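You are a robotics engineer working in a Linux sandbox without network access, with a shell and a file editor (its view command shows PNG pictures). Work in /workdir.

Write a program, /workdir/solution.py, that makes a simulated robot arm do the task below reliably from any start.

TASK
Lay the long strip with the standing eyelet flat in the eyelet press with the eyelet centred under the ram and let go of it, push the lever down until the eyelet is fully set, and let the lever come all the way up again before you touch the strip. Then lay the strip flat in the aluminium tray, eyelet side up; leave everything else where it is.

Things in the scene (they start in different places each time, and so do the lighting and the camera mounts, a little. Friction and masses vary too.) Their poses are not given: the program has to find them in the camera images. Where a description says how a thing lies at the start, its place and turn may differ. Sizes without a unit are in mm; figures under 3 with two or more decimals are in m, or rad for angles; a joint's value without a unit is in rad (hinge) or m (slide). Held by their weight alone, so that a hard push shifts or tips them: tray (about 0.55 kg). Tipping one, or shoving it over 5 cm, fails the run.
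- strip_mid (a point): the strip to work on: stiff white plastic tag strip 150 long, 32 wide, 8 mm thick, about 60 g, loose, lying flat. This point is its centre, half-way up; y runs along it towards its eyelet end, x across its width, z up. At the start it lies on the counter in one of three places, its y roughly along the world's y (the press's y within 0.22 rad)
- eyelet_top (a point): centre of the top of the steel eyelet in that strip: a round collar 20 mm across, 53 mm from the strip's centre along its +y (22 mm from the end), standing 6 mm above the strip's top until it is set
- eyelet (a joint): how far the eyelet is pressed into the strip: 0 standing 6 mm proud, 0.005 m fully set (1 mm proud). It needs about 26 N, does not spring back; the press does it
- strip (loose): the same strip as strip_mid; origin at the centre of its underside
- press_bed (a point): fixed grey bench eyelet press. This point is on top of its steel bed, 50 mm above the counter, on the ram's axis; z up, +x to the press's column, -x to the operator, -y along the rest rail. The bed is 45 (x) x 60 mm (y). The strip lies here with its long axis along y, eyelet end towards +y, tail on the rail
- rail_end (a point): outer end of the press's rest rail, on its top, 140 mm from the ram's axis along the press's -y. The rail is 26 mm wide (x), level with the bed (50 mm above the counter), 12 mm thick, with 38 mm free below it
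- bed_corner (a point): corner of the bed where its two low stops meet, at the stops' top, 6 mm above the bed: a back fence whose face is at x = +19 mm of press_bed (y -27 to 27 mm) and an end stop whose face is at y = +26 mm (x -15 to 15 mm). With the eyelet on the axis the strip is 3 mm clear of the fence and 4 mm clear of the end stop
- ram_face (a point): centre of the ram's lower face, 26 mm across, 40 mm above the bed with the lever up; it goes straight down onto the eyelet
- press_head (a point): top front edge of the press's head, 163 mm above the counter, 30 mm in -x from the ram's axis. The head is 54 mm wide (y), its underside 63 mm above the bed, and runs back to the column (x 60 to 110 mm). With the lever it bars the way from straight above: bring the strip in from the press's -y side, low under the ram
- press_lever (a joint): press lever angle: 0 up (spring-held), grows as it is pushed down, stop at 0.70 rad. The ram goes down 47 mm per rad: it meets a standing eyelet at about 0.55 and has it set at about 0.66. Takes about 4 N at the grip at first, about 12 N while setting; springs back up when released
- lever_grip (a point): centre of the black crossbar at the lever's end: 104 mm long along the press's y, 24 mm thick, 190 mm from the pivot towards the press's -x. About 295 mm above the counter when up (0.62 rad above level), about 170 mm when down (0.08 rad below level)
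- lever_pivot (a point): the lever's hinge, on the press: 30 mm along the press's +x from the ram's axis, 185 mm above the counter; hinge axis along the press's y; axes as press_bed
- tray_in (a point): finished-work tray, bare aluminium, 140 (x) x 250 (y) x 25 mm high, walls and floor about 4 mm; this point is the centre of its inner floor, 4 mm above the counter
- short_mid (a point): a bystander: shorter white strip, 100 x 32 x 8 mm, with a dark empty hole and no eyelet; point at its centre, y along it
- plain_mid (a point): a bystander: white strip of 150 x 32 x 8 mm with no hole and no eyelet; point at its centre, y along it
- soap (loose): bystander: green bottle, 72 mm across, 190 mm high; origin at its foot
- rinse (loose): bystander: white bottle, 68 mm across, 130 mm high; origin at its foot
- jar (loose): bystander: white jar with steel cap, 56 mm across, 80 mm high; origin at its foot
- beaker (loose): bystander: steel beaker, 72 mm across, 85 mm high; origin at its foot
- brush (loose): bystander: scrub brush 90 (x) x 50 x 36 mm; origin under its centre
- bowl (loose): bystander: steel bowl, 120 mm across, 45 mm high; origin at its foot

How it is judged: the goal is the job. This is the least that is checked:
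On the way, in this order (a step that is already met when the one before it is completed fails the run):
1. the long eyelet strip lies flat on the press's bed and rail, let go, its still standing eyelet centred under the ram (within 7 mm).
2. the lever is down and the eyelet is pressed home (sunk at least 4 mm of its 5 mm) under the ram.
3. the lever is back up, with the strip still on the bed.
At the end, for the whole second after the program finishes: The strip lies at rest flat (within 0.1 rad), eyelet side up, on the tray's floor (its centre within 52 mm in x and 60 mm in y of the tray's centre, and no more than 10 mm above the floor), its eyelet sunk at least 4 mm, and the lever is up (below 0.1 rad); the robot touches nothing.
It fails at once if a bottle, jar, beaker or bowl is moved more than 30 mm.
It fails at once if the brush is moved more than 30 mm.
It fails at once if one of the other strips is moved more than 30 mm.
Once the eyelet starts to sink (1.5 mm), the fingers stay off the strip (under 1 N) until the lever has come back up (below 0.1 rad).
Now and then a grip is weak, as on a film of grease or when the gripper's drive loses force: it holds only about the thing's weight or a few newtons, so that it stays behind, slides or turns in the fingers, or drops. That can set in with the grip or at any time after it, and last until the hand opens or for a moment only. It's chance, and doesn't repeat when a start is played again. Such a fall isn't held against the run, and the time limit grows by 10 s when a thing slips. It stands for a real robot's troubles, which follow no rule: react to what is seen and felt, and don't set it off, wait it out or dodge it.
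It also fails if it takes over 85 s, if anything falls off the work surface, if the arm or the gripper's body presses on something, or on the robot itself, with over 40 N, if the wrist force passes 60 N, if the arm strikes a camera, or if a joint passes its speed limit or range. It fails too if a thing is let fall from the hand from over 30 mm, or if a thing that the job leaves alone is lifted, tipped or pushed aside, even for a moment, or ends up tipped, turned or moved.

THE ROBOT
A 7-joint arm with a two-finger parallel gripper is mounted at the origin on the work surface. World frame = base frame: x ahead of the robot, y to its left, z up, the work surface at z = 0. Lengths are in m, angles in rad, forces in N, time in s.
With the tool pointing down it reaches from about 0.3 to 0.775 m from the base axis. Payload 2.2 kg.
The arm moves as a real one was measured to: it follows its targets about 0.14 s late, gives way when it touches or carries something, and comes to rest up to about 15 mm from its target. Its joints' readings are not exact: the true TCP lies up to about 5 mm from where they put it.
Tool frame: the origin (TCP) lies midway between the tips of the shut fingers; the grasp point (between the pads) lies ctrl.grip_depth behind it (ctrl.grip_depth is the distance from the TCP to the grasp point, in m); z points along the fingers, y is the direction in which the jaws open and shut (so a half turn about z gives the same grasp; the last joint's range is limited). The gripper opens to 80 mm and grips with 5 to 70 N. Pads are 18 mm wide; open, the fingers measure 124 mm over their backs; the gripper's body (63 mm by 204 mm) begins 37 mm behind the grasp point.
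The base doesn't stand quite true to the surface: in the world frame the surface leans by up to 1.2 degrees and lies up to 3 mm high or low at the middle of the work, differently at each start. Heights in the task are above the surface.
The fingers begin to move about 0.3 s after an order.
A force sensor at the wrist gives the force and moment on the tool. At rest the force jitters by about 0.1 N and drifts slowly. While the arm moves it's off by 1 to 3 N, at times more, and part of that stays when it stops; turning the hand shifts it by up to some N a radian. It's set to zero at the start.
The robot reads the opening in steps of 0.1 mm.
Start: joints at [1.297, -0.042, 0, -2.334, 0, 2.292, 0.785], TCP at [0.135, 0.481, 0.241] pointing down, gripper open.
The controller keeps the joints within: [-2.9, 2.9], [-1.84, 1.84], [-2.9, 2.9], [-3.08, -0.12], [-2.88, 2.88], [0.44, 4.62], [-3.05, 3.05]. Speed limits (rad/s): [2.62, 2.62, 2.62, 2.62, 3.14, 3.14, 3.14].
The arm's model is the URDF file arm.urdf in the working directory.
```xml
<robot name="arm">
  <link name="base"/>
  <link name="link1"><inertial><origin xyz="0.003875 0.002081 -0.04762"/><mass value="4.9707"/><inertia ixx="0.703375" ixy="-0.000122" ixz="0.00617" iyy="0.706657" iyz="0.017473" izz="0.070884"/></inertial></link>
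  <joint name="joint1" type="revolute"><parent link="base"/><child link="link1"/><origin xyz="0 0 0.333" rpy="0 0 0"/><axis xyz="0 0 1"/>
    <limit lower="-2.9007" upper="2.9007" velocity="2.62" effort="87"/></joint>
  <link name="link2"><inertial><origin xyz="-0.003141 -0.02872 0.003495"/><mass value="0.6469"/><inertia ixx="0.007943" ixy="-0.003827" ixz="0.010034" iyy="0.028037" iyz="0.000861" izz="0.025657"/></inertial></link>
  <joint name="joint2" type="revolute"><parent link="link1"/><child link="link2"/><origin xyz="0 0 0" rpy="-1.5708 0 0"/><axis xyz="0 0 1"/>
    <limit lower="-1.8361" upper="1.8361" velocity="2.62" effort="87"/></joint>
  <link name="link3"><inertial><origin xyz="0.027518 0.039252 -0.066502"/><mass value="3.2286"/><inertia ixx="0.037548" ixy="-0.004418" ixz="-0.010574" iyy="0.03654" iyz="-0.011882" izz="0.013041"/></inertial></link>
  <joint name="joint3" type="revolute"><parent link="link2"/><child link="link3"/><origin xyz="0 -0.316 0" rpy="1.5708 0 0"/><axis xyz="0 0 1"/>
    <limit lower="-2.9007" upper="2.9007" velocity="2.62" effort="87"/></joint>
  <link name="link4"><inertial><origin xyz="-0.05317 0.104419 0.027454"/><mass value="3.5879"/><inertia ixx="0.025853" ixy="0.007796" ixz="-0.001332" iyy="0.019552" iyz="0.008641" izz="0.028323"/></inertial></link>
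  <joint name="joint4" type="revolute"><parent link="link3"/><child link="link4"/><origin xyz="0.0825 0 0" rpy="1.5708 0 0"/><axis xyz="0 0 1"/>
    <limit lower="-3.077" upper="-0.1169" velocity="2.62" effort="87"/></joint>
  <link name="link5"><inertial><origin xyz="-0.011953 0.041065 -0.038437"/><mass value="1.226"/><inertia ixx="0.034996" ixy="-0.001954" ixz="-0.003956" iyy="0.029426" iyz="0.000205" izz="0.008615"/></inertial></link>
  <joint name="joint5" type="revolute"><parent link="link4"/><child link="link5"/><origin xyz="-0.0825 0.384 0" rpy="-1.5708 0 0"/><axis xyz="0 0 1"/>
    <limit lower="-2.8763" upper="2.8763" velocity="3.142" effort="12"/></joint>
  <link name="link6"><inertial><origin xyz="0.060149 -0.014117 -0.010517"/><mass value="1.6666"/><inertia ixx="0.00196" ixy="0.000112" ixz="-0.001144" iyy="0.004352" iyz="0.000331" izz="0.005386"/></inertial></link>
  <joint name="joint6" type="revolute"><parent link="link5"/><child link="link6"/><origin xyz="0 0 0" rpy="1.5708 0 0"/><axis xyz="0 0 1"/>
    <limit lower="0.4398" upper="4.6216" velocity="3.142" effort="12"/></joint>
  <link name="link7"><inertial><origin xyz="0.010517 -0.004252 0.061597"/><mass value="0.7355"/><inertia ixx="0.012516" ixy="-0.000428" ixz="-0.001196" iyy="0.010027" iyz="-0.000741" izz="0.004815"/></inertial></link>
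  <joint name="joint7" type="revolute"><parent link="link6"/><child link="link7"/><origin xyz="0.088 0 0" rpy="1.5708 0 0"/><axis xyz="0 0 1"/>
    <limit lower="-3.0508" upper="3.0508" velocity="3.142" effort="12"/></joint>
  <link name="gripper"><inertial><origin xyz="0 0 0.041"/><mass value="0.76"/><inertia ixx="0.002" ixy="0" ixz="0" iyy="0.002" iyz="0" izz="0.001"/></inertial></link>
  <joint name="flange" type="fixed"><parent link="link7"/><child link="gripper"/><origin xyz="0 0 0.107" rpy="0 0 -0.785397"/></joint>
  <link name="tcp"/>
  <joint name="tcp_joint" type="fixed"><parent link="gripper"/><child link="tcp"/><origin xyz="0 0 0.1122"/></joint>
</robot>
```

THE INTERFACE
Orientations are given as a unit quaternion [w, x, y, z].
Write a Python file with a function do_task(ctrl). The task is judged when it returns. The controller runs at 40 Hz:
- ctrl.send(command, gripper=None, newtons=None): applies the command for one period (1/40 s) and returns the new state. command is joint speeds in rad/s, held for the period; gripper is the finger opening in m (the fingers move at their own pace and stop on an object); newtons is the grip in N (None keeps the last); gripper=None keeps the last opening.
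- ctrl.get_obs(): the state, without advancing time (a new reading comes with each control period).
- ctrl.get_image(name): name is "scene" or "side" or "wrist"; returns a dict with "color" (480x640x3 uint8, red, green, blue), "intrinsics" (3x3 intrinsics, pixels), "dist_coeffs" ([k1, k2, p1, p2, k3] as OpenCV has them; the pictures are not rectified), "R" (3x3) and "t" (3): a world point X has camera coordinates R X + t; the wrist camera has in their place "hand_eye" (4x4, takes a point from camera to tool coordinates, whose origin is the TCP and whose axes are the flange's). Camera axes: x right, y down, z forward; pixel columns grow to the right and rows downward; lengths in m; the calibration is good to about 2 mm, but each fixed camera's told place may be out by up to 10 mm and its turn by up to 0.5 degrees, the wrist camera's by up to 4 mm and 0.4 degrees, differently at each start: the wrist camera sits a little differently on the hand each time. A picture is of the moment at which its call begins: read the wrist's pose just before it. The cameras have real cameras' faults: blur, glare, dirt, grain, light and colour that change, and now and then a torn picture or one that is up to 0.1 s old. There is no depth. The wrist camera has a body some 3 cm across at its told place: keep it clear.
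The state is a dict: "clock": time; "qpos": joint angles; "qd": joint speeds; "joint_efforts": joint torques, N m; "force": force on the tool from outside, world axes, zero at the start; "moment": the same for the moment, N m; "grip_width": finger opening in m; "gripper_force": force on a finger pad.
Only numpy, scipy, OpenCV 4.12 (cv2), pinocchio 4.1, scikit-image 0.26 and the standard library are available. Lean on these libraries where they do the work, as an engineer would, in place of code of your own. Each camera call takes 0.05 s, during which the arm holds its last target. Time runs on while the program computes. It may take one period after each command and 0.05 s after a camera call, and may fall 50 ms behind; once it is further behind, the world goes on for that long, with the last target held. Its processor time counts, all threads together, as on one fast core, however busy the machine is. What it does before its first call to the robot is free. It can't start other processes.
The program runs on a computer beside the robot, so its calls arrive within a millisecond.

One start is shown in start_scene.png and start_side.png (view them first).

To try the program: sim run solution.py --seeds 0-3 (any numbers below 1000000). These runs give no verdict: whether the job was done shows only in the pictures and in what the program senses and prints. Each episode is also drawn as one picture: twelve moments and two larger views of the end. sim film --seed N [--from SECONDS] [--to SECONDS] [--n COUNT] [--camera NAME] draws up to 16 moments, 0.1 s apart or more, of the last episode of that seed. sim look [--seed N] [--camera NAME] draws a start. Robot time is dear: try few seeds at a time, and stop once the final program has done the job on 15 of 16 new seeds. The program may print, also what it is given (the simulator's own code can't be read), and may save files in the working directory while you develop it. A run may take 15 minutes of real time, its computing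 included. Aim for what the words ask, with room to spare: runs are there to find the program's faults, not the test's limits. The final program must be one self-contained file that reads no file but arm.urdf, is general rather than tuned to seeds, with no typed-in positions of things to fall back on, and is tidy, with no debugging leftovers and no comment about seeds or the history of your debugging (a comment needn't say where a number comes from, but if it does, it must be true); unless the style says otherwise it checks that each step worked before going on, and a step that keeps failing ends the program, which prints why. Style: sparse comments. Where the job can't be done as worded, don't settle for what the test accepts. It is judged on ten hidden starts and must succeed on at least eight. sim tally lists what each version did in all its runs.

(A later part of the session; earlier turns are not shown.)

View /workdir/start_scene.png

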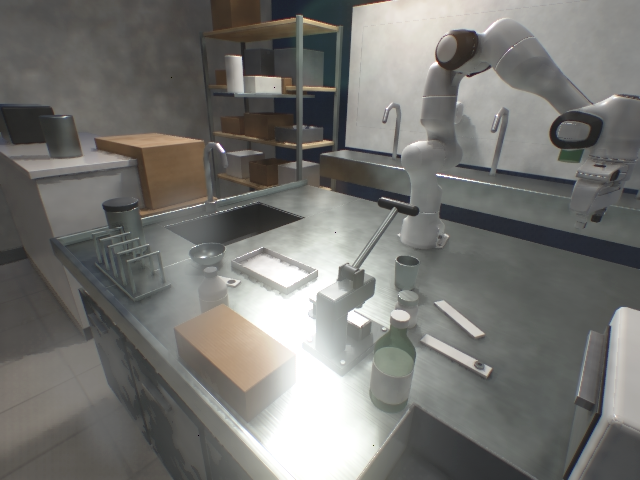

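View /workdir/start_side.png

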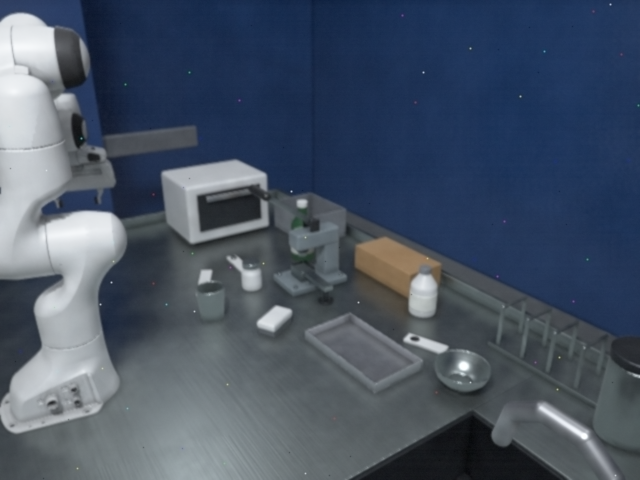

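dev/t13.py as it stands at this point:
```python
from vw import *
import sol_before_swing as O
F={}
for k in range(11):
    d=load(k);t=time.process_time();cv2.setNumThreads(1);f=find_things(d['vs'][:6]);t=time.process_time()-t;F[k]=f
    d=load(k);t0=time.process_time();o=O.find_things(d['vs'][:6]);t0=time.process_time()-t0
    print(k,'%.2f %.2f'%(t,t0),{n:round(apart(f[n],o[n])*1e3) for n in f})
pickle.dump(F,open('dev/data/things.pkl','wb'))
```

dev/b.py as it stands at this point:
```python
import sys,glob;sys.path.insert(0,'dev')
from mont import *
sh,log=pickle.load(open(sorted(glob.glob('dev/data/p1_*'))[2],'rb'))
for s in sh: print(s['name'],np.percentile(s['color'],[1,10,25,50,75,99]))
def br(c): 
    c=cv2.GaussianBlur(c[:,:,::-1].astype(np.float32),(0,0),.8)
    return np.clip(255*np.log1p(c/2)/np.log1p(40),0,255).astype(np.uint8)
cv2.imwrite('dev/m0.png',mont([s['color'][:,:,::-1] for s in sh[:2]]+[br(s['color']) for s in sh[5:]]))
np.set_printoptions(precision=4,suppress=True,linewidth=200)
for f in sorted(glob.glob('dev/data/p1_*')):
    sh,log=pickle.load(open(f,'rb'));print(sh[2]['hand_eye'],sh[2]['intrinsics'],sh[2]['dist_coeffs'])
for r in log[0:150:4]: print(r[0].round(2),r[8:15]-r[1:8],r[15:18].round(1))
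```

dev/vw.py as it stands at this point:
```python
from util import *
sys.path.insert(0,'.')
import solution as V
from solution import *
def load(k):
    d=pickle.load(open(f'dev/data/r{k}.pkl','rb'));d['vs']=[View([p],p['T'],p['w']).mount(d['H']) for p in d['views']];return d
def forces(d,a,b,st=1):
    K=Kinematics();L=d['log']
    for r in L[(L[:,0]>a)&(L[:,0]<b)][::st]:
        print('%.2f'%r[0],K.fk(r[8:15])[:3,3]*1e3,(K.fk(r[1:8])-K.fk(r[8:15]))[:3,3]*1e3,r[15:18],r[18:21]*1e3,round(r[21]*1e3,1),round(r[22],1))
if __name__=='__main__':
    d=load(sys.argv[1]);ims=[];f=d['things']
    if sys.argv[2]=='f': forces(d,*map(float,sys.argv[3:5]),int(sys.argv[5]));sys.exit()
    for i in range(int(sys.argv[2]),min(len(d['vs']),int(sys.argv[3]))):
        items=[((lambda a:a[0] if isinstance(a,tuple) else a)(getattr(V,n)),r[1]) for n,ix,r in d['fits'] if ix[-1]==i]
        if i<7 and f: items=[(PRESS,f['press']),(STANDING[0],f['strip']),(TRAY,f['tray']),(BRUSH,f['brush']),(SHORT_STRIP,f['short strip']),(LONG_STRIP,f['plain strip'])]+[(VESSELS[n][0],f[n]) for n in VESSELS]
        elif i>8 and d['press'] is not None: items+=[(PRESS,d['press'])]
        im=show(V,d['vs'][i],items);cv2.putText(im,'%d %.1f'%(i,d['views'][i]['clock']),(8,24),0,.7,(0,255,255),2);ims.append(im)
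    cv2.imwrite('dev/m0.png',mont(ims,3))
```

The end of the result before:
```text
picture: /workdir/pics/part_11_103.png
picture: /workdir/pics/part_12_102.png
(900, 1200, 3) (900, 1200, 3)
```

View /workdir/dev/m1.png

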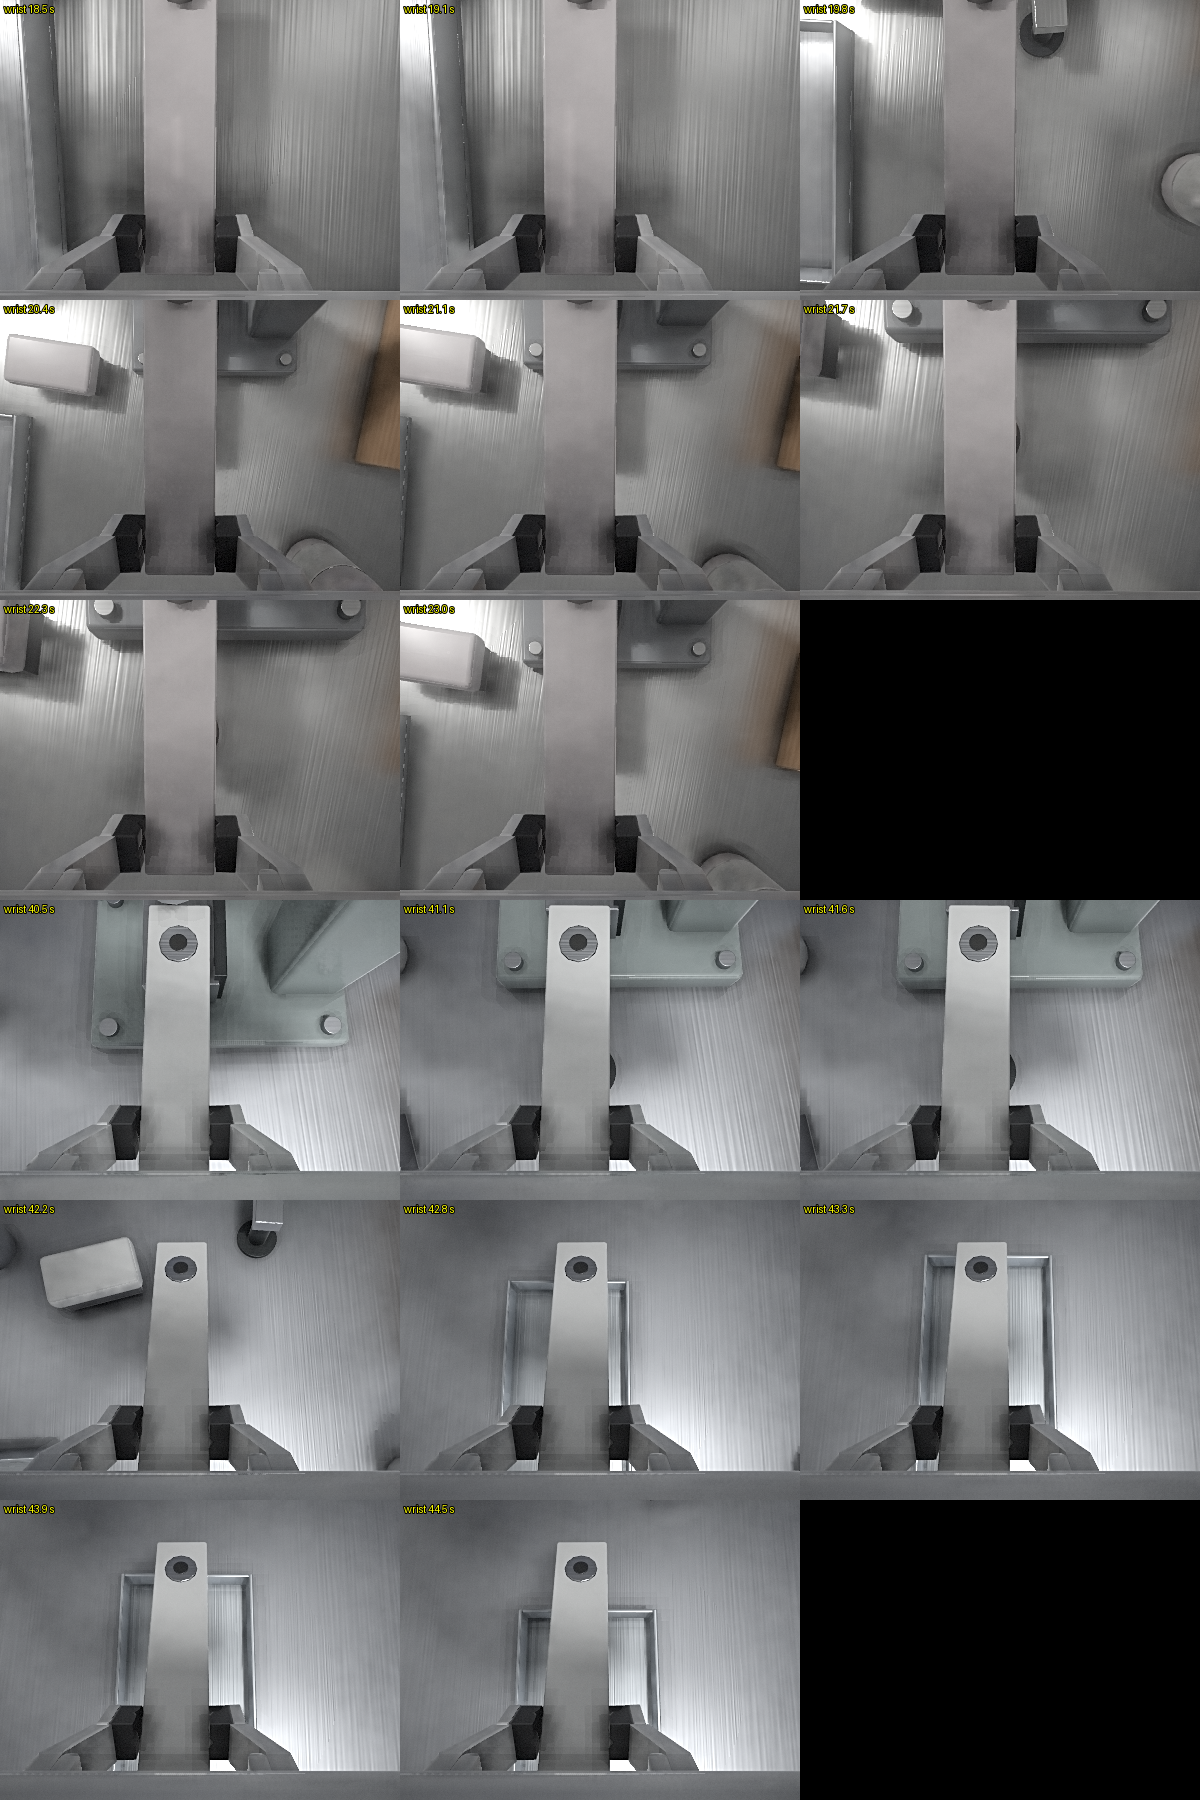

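```bash
cd /workdir && cat > dev/t16.py <<'P'
from vw import *
F=pickle.load(open('dev/data/things.pkl','rb'));ims=[]
for k,i in ((2,5),(8,5),(10,5),(6,5),(7,4),(4,4)):
    d=load(k);v=d['vs'][i];T=F[k]['rinse']
    items=[(Shape(3).ring(0,0,z,r),T) for z,r in ((3,34),(88,34),(102,27),(112,17),(130,17))]
    im=show(V,v,items,3);c=(v.project(apply(T,[[0,0,.08]]))[0][0]*3).astype(int)
    im=cv2.copyMakeBorder(im,300,300,300,300,0);ims.append(im[c[1]+60:c[1]+540,c[0]-20:c[0]+620])
cv2.imwrite('dev/m0.png',mont(ims,3))
P
python3 dev/t16.py
cat > dev/survey_only.py <<'P'

def _run(self):
    self.survey()
Job.run = _run
P
cat solution.py dev/hook.py dev/survey_only.py > dev/try.py; sim run dev/try.py --seeds 100-101 | tee dev/last.txt; python3 - <<'P'
import re,os
for s,t in re.findall(r'seed (\d+): (?:(?!\nseed).)*?tag (\d+)',open('dev/last.txt').read(),re.S):
    if os.path.exists(f'dev/data/r_{t}.pkl'): os.rename(f'dev/data/r_{t}.pkl',f'dev/data/r{s}.pkl')
P
```

View /workdir/dev/m0.png

```text
seed 100: ran (12.22 s, 2.67 s of it while the program computed)
  peaks (forces smoothed over 0.04 s; joint_speed as a share of its limit): {'wrist_N': 4.12, 'joint_speed': 0.54}
  printed:
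      8.2 s  found the press at [0.632 0.055], the strip at [ 0.646 -0.305] and the tray at [ 0.451 -0.284]
    tag 54086 steps 7.5
seed 101: ran (12.16 s, 2.61 s of it while the program computed)
  peaks (forces smoothed over 0.04 s; joint_speed as a share of its limit): {'wrist_N': 4.1, 'joint_speed': 0.54}
  printed:
      8.2 s  found the press at [ 0.653 -0.061], the strip at [ 0.565 -0.234] and the tray at [ 0.436 -0.336]
    tag 42366 steps 7.5
seed 100 drawn, picture: /workdir/pics/film_40_100.png
seed 101 drawn, picture: /workdir/pics/film_40_101.png
2 run
```

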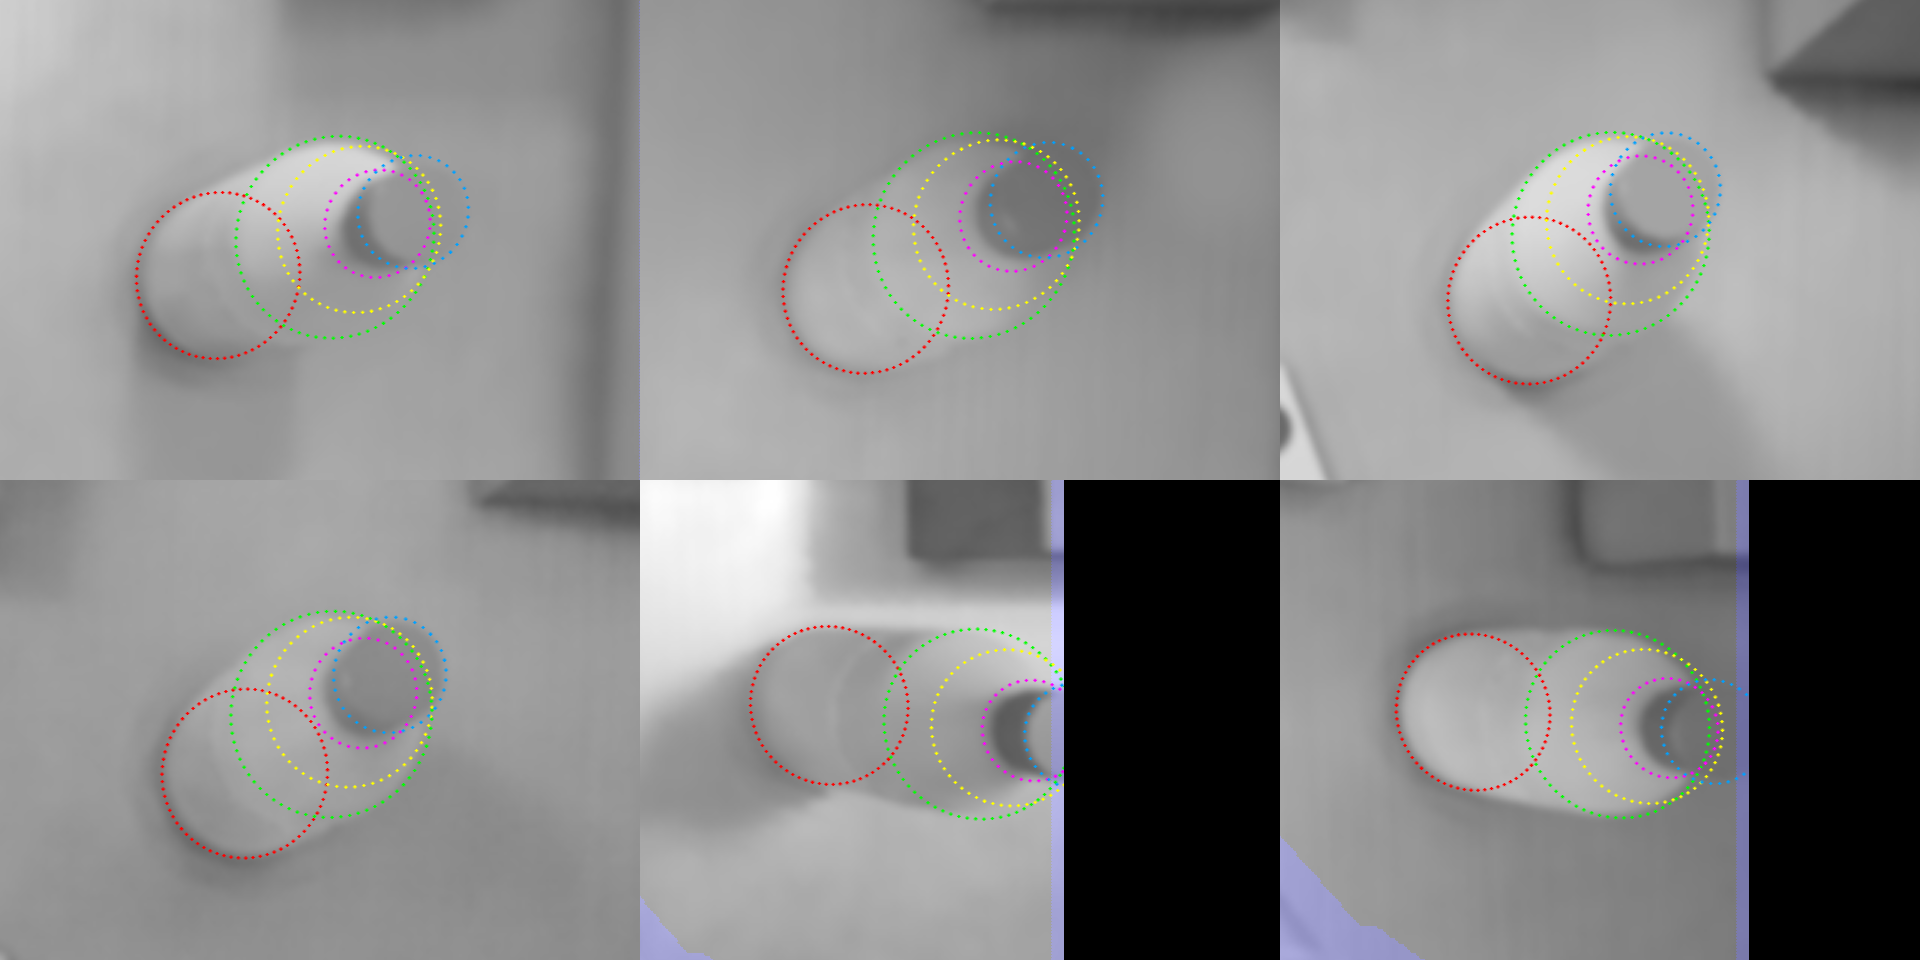

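```bash
cd /workdir && cat > dev/t17.py <<'P'
from vw import *
import glob
def loadf(f):
    d=pickle.load(open(f,'rb'));d['vs']=[View([p],p['T'],p['w']).mount(d['H']) for p in d['views']];return d
files=[f'dev/data/r{k}.pkl' for k in (0,1,2,3,4,5,6,7,8,9,10)]+['dev/data/keep_2_1799219559.pkl','dev/data/keep_6_1799219559.pkl']
S=[]
for f in files:
    d=loadf(f);seen=set();last=None;prev=-9
    for n,ix,(sc,T) in d['fits']:
        if n not in('STANDING','PRESSED') or ix[0] in seen:continue
        v=d['vs'][ix[0]];seen.add(ix[0])
        if abs(v.opening-.032)>.003:continue
        h=inv(T)@v.tool
        if ix[0]!=prev+1: g=min(PRESS_GRASPS+ANY_GRASPS,key=lambda g:np.abs(tool_on_strip(g)-h)[:3]@[.1,.1,.1,1]@np.ones(3))
        prev=ix[0];S.append((f[9:15],ix[0],n,tuple(g),d['views'][ix[0]],d['H']))
pickle.dump(S,open('dev/data/holds.pkl','wb'))
ims=[]
for i,(f,ix,n,g,p,H) in enumerate(S):
    v=View([p],p['T'],p['w']).mount(H);whole,marks,eye=getattr(V,n);G=Grasp(*g);gr=v.tool@inv(tool_on_strip(G));pads=pose((0,-G.offset,.004))
    def fits(ps,ys):return ranked(whole,[gr@pads@pose(pitch=a)@inv(pads)@pose((0,y*MM,0)) for a in ps for y in ys],[v],[0.001,0.003,0.0005,0.005,0.003,0.01],(10,5,3))
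    e=lambda T:support(eye,T,[v],.05);vis=lambda T:v.sees(v.project(apply(T,eye.rows[:,:3]))[0]).mean()
    s,T=fits([0],(0,-3,3))[0];r=fits([0],(-10,10,-18,18))+fits((0.15,-0.12,-0.2,-0.3,-0.45,-0.65,-0.9,-1.2),(0,-8,8));r.sort(key=lambda a:-a[0])
    r=[a for a in r if np.linalg.norm(apply(a[1],[0,.053,.01])-apply(T,[0,.053,.01]))>.007]
    b=max(r,key=lambda a:e(a[1]))
    print(i,f,ix,n[0],g,'still %.2f (%.2f) e %.2f vis %.1f dy %.1f | rival %.2f e %.2f vis %.1f| best e %.2f s %.2f'%(s,support(whole,T,[v],.05),e(T),vis(T),(inv(gr)@T)[1,3]*1e3,r[0][0],e(r[0][1]),vis(r[0][1]),e(b[1]),b[0]),pin.log6(inv(gr)@b[1]).vector[[1,3]]*1e3)
    im=cv2.resize(show(V,v,[(whole,T)]),(240,180),interpolation=cv2.INTER_AREA);cv2.putText(im,str(i),(4,18),0,.6,(0,255,255),2);ims.append(im)
cv2.imwrite('dev/m0.png',mont(ims,8))
P
python3 dev/t17.py
```

View /workdir/dev/m0.png

```text
0 r0.pkl 9 S (0.18, 0.062) still 0.40 (0.64) e 0.00 vis 0.0 dy -0.1 | rival 0.34 e 0.00 vis 0.0| best e 0.00 s 0.27 [  -0.5 -299.7]
1 r0.pkl 10 S (0.18, 0.062) still 0.30 (0.49) e 0.00 vis 0.0 dy 0.4 | rival 0.30 e 0.00 vis 0.0| best e 0.00 s 0.22 [  -0.2 -299.7]
2 r0.pkl 11 S (0.18, 0.062) still 0.34 (0.54) e 0.00 vis 0.0 dy 0.1 | rival 0.30 e 0.00 vis 0.0| best e 0.00 s 0.23 [  -0.4 -299.8]
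3 r0.pkl 16 P (0.18, 0.062) still 0.40 (0.65) e 0.00 vis 0.0 dy -1.0 | rival 0.34 e 0.00 vis 0.0| best e 0.00 s 0.19 [  -8.5 -119.8]
4 r0.pkl 17 P (0.18, 0.062) still 0.40 (0.65) e 0.00 vis 0.0 dy -0.7 | rival 0.34 e 0.00 vis 0.0| best e 0.00 s 0.21 [  -8.5 -119.8]
5 r1.pkl 9 S (0.2, 0.0) still 0.32 (0.45) e 0.48 vis 1.0 dy -0.0 | rival 0.24 e 0.12 vis 1.0| best e 0.57 s 0.22 [  -1.1 -199.9]
6 r1.pkl 10 S (0.2, 0.0) still 0.30 (0.43) e 0.53 vis 1.0 dy -0.1 | rival 0.26 e 0.51 vis 1.0| best e 0.51 s 0.26 [  -1.1 -199.6]
7 r1.pkl 12 S (0.55, 0.022) still 0.40 (0.55) e 0.46 vis 1.0 dy -2.2 | rival 0.33 e 0.13 vis 1.0| best e 0.30 s 0.29 [  -1.9 -120.6]
8 r1.pkl 13 S (0.55, 0.022) still 0.37 (0.52) e 0.38 vis 1.0 dy -2.3 | rival 0.38 e 0.21 vis 1.0| best e 0.32 s 0.28 [ -8.  149.7]
9 r1.pkl 14 S (0.55, 0.022) still 0.37 (0.52) e 0.58 vis 1.0 dy -1.2 | rival 0.31 e 0.26 vis 1.0| best e 0.30 s 0.22 [   5.2 -200.1]
10 r1.pkl 19 P (0.45, 0.04) still 0.52 (0.73) e 0.71 vis 1.0 dy 1.0 | rival 0.38 e 0.17 vis 0.8| best e 0.35 s 0.34 [   7.6 -119.9]
11 r1.pkl 20 P (0.45, 0.04) still 0.55 (0.78) e 0.79 vis 1.0 dy 0.6 | rival 0.39 e 0.12 vis 0.3| best e 0.44 s 0.37 [   7.5 -119.8]
12 r2.pkl 9 S (-0.2, -0.04) still 0.25 (0.37) e 0.25 vis 1.0 dy 4.1 | rival 0.19 e 0.19 vis 1.0| best e 0.19 s 0.19 [ -10.7 -650. ]
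13 r2.pkl 10 S (-0.2, -0.04) still 0.23 (0.35) e 0.35 vis 1.0 dy -0.2 | rival 0.18 e 0.19 vis 0.9| best e 0.24 s 0.17 [ -11.9 -899.7]
14 r2.pkl 12 S (0.55, 0.022) still 0.42 (0.59) e 0.49 vis 1.0 dy 0.0 | rival 0.30 e 0.14 vis 1.0| best e 0.38 s 0.25 [  -1.  -199.9]
15 r2.pkl 13 S (0.55, 0.022) still 0.47 (0.64) e 0.50 vis 1.0 dy 0.1 | rival 0.33 e 0.15 vis 1.0| best e 0.32 s 0.28 [   6.  -200.3]
16 r2.pkl 14 S (0.55, 0.022) still 0.40 (0.56) e 0.38 vis 1.0 dy -0.6 | rival 0.28 e 0.12 vis 1.0| best e 0.27 s 0.24 [   6.3 -200.1]
17 r2.pkl 19 P (0.35, 0.042) still 0.46 (0.68) e 0.62 vis 0.8 dy 1.5 | rival 0.37 e 0.09 vis 0.5| best e 0.58 s 0.23 [   8.2 -119.8]
18 r2.pkl 20 P (0.35, 0.042) still 0.42 (0.62) e 0.74 vis 0.8 dy 1.6 | rival 0.32 e 0.23 vis 0.4| best e 0.57 s 0.25 [   8.  -119.8]
19 r3.pkl 9 S (0.2, 0.0) still 0.45 (0.64) e 0.56 vis 1.0 dy 0.2 | rival 0.23 e 0.11 vis 1.0| best e 0.30 s 0.21 [  0.5 150.1]
20 r3.pkl 10 S (0.2, 0.0) still 0.48 (0.69) e 0.61 vis 1.0 dy 0.1 | rival 0.28 e 0.11 vis 1.0| best e 0.32 s 0.22 [  1.3 149.8]
21 r3.pkl 12 S (0.55, 0.022) still 0.50 (0.69) e 0.50 vis 1.0 dy -0.3 | rival 0.32 e 0.11 vis 1.0| best e 0.26 s 0.29 [   6.2 -200.1]
22 r3.pkl 13 S (0.55, 0.022) still 0.47 (0.65) e 0.53 vis 1.0 dy -0.6 | rival 0.35 e 0.15 vis 1.0| best e 0.30 s 0.32 [   6.5 -200.2]
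23 r3.pkl 14 S (0.55, 0.022) still 0.48 (0.67) e 0.48 vis 1.0 dy -0.6 | rival 0.33 e 0.12 vis 1.0| best e 0.25 s 0.25 [   8.  -299.7]
24 r3.pkl 19 P (0.35, 0.042) still 0.52 (0.80) e 0.74 vis 0.6 dy 1.5 | rival 0.40 e 0.00 vis 0.0| best e 0.42 s 0.23 [   6.7 -120.2]
25 r3.pkl 20 P (0.35, 0.042) still 0.36 (0.54) e 0.78 vis 0.6 dy 1.2 | rival 0.28 e 0.46 vis 0.8| best e 0.46 s 0.28 [   6.7 -119.6]
26 r4.pkl 9 S (0.55, 0.022) still 0.52 (0.72) e 0.49 vis 1.0 dy -1.5 | rival 0.34 e 0.16 vis 1.0| best e 0.37 s 0.28 [  -1.1 -120. ]
27 r4.pkl 10 S (0.55, 0.022) still 0.50 (0.69) e 0.53 vis 1.0 dy -1.6 | rival 0.33 e 0.20 vis 1.0| best e 0.24 s 0.26 [   5.5 -200.2]
28 r4.pkl 11 S (0.55, 0.022) still 0.48 (0.67) e 0.53 vis 1.0 dy -1.6 | rival 0.31 e 0.18 vis 1.0| best e 0.25 s 0.24 [  -1.7 -120.1]
29 r5.pkl 9 S (0.2, 0.0) still 0.45 (0.65) e 0.60 vis 1.0 dy -0.1 | rival 0.25 e 0.13 vis 1.0| best e 0.60 s 0.22 [  -1.2 -199.9]
30 r5.pkl 10 S (0.2, 0.0) still 0.46 (0.66) e 0.65 vis 1.0 dy -0.1 | rival 0.27 e 0.17 vis 1.0| best e 0.60 s 0.23 [  -1.2 -199.9]
31 r5.pkl 12 S (0.55, 0.022) still 0.41 (0.57) e 0.61 vis 1.0 dy -0.5 | rival 0.30 e 0.57 vis 1.0| best e 0.57 s 0.30 [   5.  -119.8]
32 r5.pkl 13 S (0.55, 0.022) still 0.51 (0.71) e 0.62 vis 1.0 dy -0.5 | rival 0.38 e 0.26 vis 1.0| best e 0.33 s 0.30 [   6.3 -200.3]
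33 r5.pkl 14 S (0.55, 0.022) still 0.48 (0.67) e 0.54 vis 1.0 dy -0.6 | rival 0.37 e 0.22 vis 1.0| best e 0.37 s 0.27 [  -0.4 -199.7]
34 r5.pkl 19 P (0.45, 0.032) still 0.52 (0.74) e 0.68 vis 1.0 dy 1.1 | rival 0.41 e 0.22 vis 0.6| best e 0.35 s 0.28 [   7.7 -119.6]
35 r5.pkl 20 P (0.45, 0.032) still 0.50 (0.72) e 0.71 vis 1.0 dy 0.8 | rival 0.36 e 0.11 vis 0.5| best e 0.64 s 0.29 [   7.5 -119.7]
36 r6.pkl 9 S (0.35, 0.042) still 0.33 (0.51) e 0.57 vis 0.5 dy -0.1 | rival 0.28 e 0.05 vis 0.1| best e 0.48 s 0.27 [   6.1 -120. ]
37 r6.pkl 10 S (0.35, 0.042) still 0.16 (0.24) e 0.09 vis 0.5 dy 0.6 | rival 0.23 e 0.36 vis 1.0| best e 0.36 s 0.17 [   1.1 -119.8]
38 r6.pkl 12 S (0.55, 0.022) still 0.40 (0.55) e 0.37 vis 1.0 dy -0.2 | rival 0.28 e 0.16 vis 1.0| best e 0.18 s 0.23 [   7.5 -200.1]
39 r6.pkl 13 S (0.55, 0.022) still 0.34 (0.47) e 0.48 vis 1.0 dy -0.4 | rival 0.28 e 0.53 vis 1.0| best e 0.53 s 0.28 [   6.5 -119.7]
40 r6.pkl 14 S (0.55, 0.022) still 0.46 (0.64) e 0.47 vis 1.0 dy -0.3 | rival 0.32 e 0.19 vis 1.0| best e 0.38 s 0.22 [   6.4 -119.9]
41 r6.pkl 19 P (0.35, 0.042) still 0.26 (0.38) e 0.38 vis 0.8 dy -2.8 | rival 0.39 e 0.65 vis 0.9| best e 0.65 s 0.39 [   2.6 -119.1]
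42 r7.pkl 9 S (0.2, 0.0) still 0.51 (0.73) e 0.60 vis 1.0 dy 0.5 | rival 0.27 e 0.13 vis 1.0| best e 0.27 s 0.20 [  -0.9 -199.8]
43 r7.pkl 10 S (0.2, 0.0) still 0.50 (0.72) e 0.62 vis 1.0 dy 0.6 | rival 0.28 e 0.14 vis 1.0| best e 0.27 s 0.20 [  -1.  -199.8]
44 r7.pkl 12 S (0.55, 0.022) still 0.54 (0.75) e 0.61 vis 1.0 dy 0.3 | rival 0.35 e 0.24 vis 1.0| best e 0.25 s 0.29 [   7.1 -199.9]
45 r7.pkl 13 S (0.55, 0.022) still 0.52 (0.72) e 0.63 vis 1.0 dy 0.4 | rival 0.36 e 0.19 vis 1.0| best e 0.28 s 0.30 [   7.1 -199.7]
46 r7.pkl 14 S (0.55, 0.022) still 0.54 (0.75) e 0.62 vis 1.0 dy 0.2 | rival 0.36 e 0.16 vis 1.0| best e 0.25 s 0.30 [   0.3 -119.8]
47 r7.pkl 19 P (0.45, 0.032) still 0.60 (0.82) e 0.71 vis 1.0 dy 1.1 | rival 0.40 e 0.08 vis 0.8| best e 0.56 s 0.24 [   8.8 -119.4]
48 r7.pkl 20 P (0.45, 0.032) still 0.52 (0.71) e 0.77 vis 1.0 dy 1.2 | rival 0.29 e 0.14 vis 0.8| best e 0.56 s 0.29 [   9.1 -119.2]
49 r8.pkl 9 S (0, 0.0) still 0.32 (0.46) e 0.37 vis 1.0 dy 0.3 | rival 0.21 e 0.11 vis 1.0| best e 0.21 s 0.09 [    2.8 -1199.8]
50 r8.pkl 10 S (0, 0.0) still 0.33 (0.47) e 0.50 vis 1.0 dy 0.4 | rival 0.20 e 0.13 vis 1.0| best e 0.22 s 0.15 [  -2.3 -199.9]
51 r8.pkl 12 S (0.55, 0.022) still 0.40 (0.56) e 0.52 vis 1.0 dy -0.6 | rival 0.30 e 0.37 vis 1.0| best e 0.37 s 0.30 [  -0.5 -120.5]
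52 r8.pkl 13 S (0.55, 0.022) still 0.48 (0.66) e 0.52 vis 1.0 dy -0.6 | rival 0.35 e 0.17 vis 1.0| best e 0.39 s 0.33 [  -0.5 -119.9]
53 r8.pkl 14 S (0.55, 0.022) still 0.46 (0.64) e 0.46 vis 1.0 dy -0.7 | rival 0.33 e 0.15 vis 1.0| best e 0.35 s 0.30 [  -0.4 -120. ]
54 r8.pkl 19 P (0.45, 0.032) still 0.56 (0.77) e 0.71 vis 1.0 dy 0.8 | rival 0.36 e 0.06 vis 0.8| best e 0.35 s 0.23 [   7.7 -120. ]
55 r8.pkl 20 P (0.45, 0.032) still 0.49 (0.67) e 0.73 vis 1.0 dy 0.7 | rival 0.31 e 0.03 vis 0.8| best e 0.48 s 0.25 [   8.7 -119.6]
56 r9.pkl 9 S (0.35, 0.042) still 0.25 (0.40) e 0.45 vis 0.5 dy 0.2 | rival 0.37 e 0.53 vis 0.7| best e 0.53 s 0.37 [   5.3 -119.7]
57 r9.pkl 11 S (0.45, 0.04) still 0.28 (0.40) e 0.39 vis 1.0 dy -3.7 | rival 0.31 e 0.34 vis 1.0| best e 0.34 s 0.31 [   1.3 -119.5]
58 r9.pkl 12 S (0.45, 0.04) still 0.30 (0.43) e 0.47 vis 1.0 dy -3.9 | rival 0.27 e 0.26 vis 1.0| best e 0.27 s 0.23 [ -7.6 149.8]
59 r9.pkl 13 S (0.45, 0.04) still 0.28 (0.40) e 0.37 vis 1.0 dy -3.3 | rival 0.29 e 0.52 vis 1.0| best e 0.52 s 0.29 [   1.9 -119.5]
60 r9.pkl 18 P (0.45, 0.032) still 0.46 (0.63) e 0.58 vis 1.0 dy 0.7 | rival 0.32 e 0.04 vis 0.7| best e 0.54 s 0.23 [   6.9 -119.9]
61 r10.pk 9 S (0.55, 0.022) still 0.45 (0.62) e 0.59 vis 1.0 dy -1.6 | rival 0.31 e 0.12 vis 1.0| best e 0.23 s 0.25 [  -2.1 -120.4]
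62 keep_2 9 S (-0.2, -0.04) still 0.24 (0.36) e 0.24 vis 1.0 dy 4.1 | rival 0.19 e 0.19 vis 1.0| best e 0.19 s 0.19 [ -10.8 -650. ]
63 keep_2 10 S (-0.2, -0.04) still 0.21 (0.32) e 0.28 vis 1.0 dy 1.7 | rival 0.19 e 0.15 vis 1.0| best e 0.24 s 0.17 [  -8.  -449.9]
64 keep_6 9 S (0.35, 0.042) still 0.39 (0.61) e 0.58 vis 0.5 dy -0.2 | rival 0.34 e 0.01 vis 0.1| best e 0.38 s 0.30 [   5.7 -119.9]
65 keep_6 10 S (0.35, 0.042) still 0.30 (0.47) e 0.51 vis 0.5 dy -0.1 | rival 0.25 e 0.02 vis 0.1| best e 0.45 s 0.24 [   5.8 -119.9]
66 keep_6 11 S (0.35, 0.042) still 0.40 (0.62) e 0.46 vis 0.5 dy -0.1 | rival 0.37 e 0.05 vis 0.1| best e 0.46 s 0.23 [   5.9 -120.1]
67 keep_6 16 P (0.35, 0.042) still 0.18 (0.28) e 0.10 vis 0.6 dy 1.5 | rival 0.47 e 0.69 vis 1.0| best e 0.69 s 0.47 [   0.4 -199.3]
```

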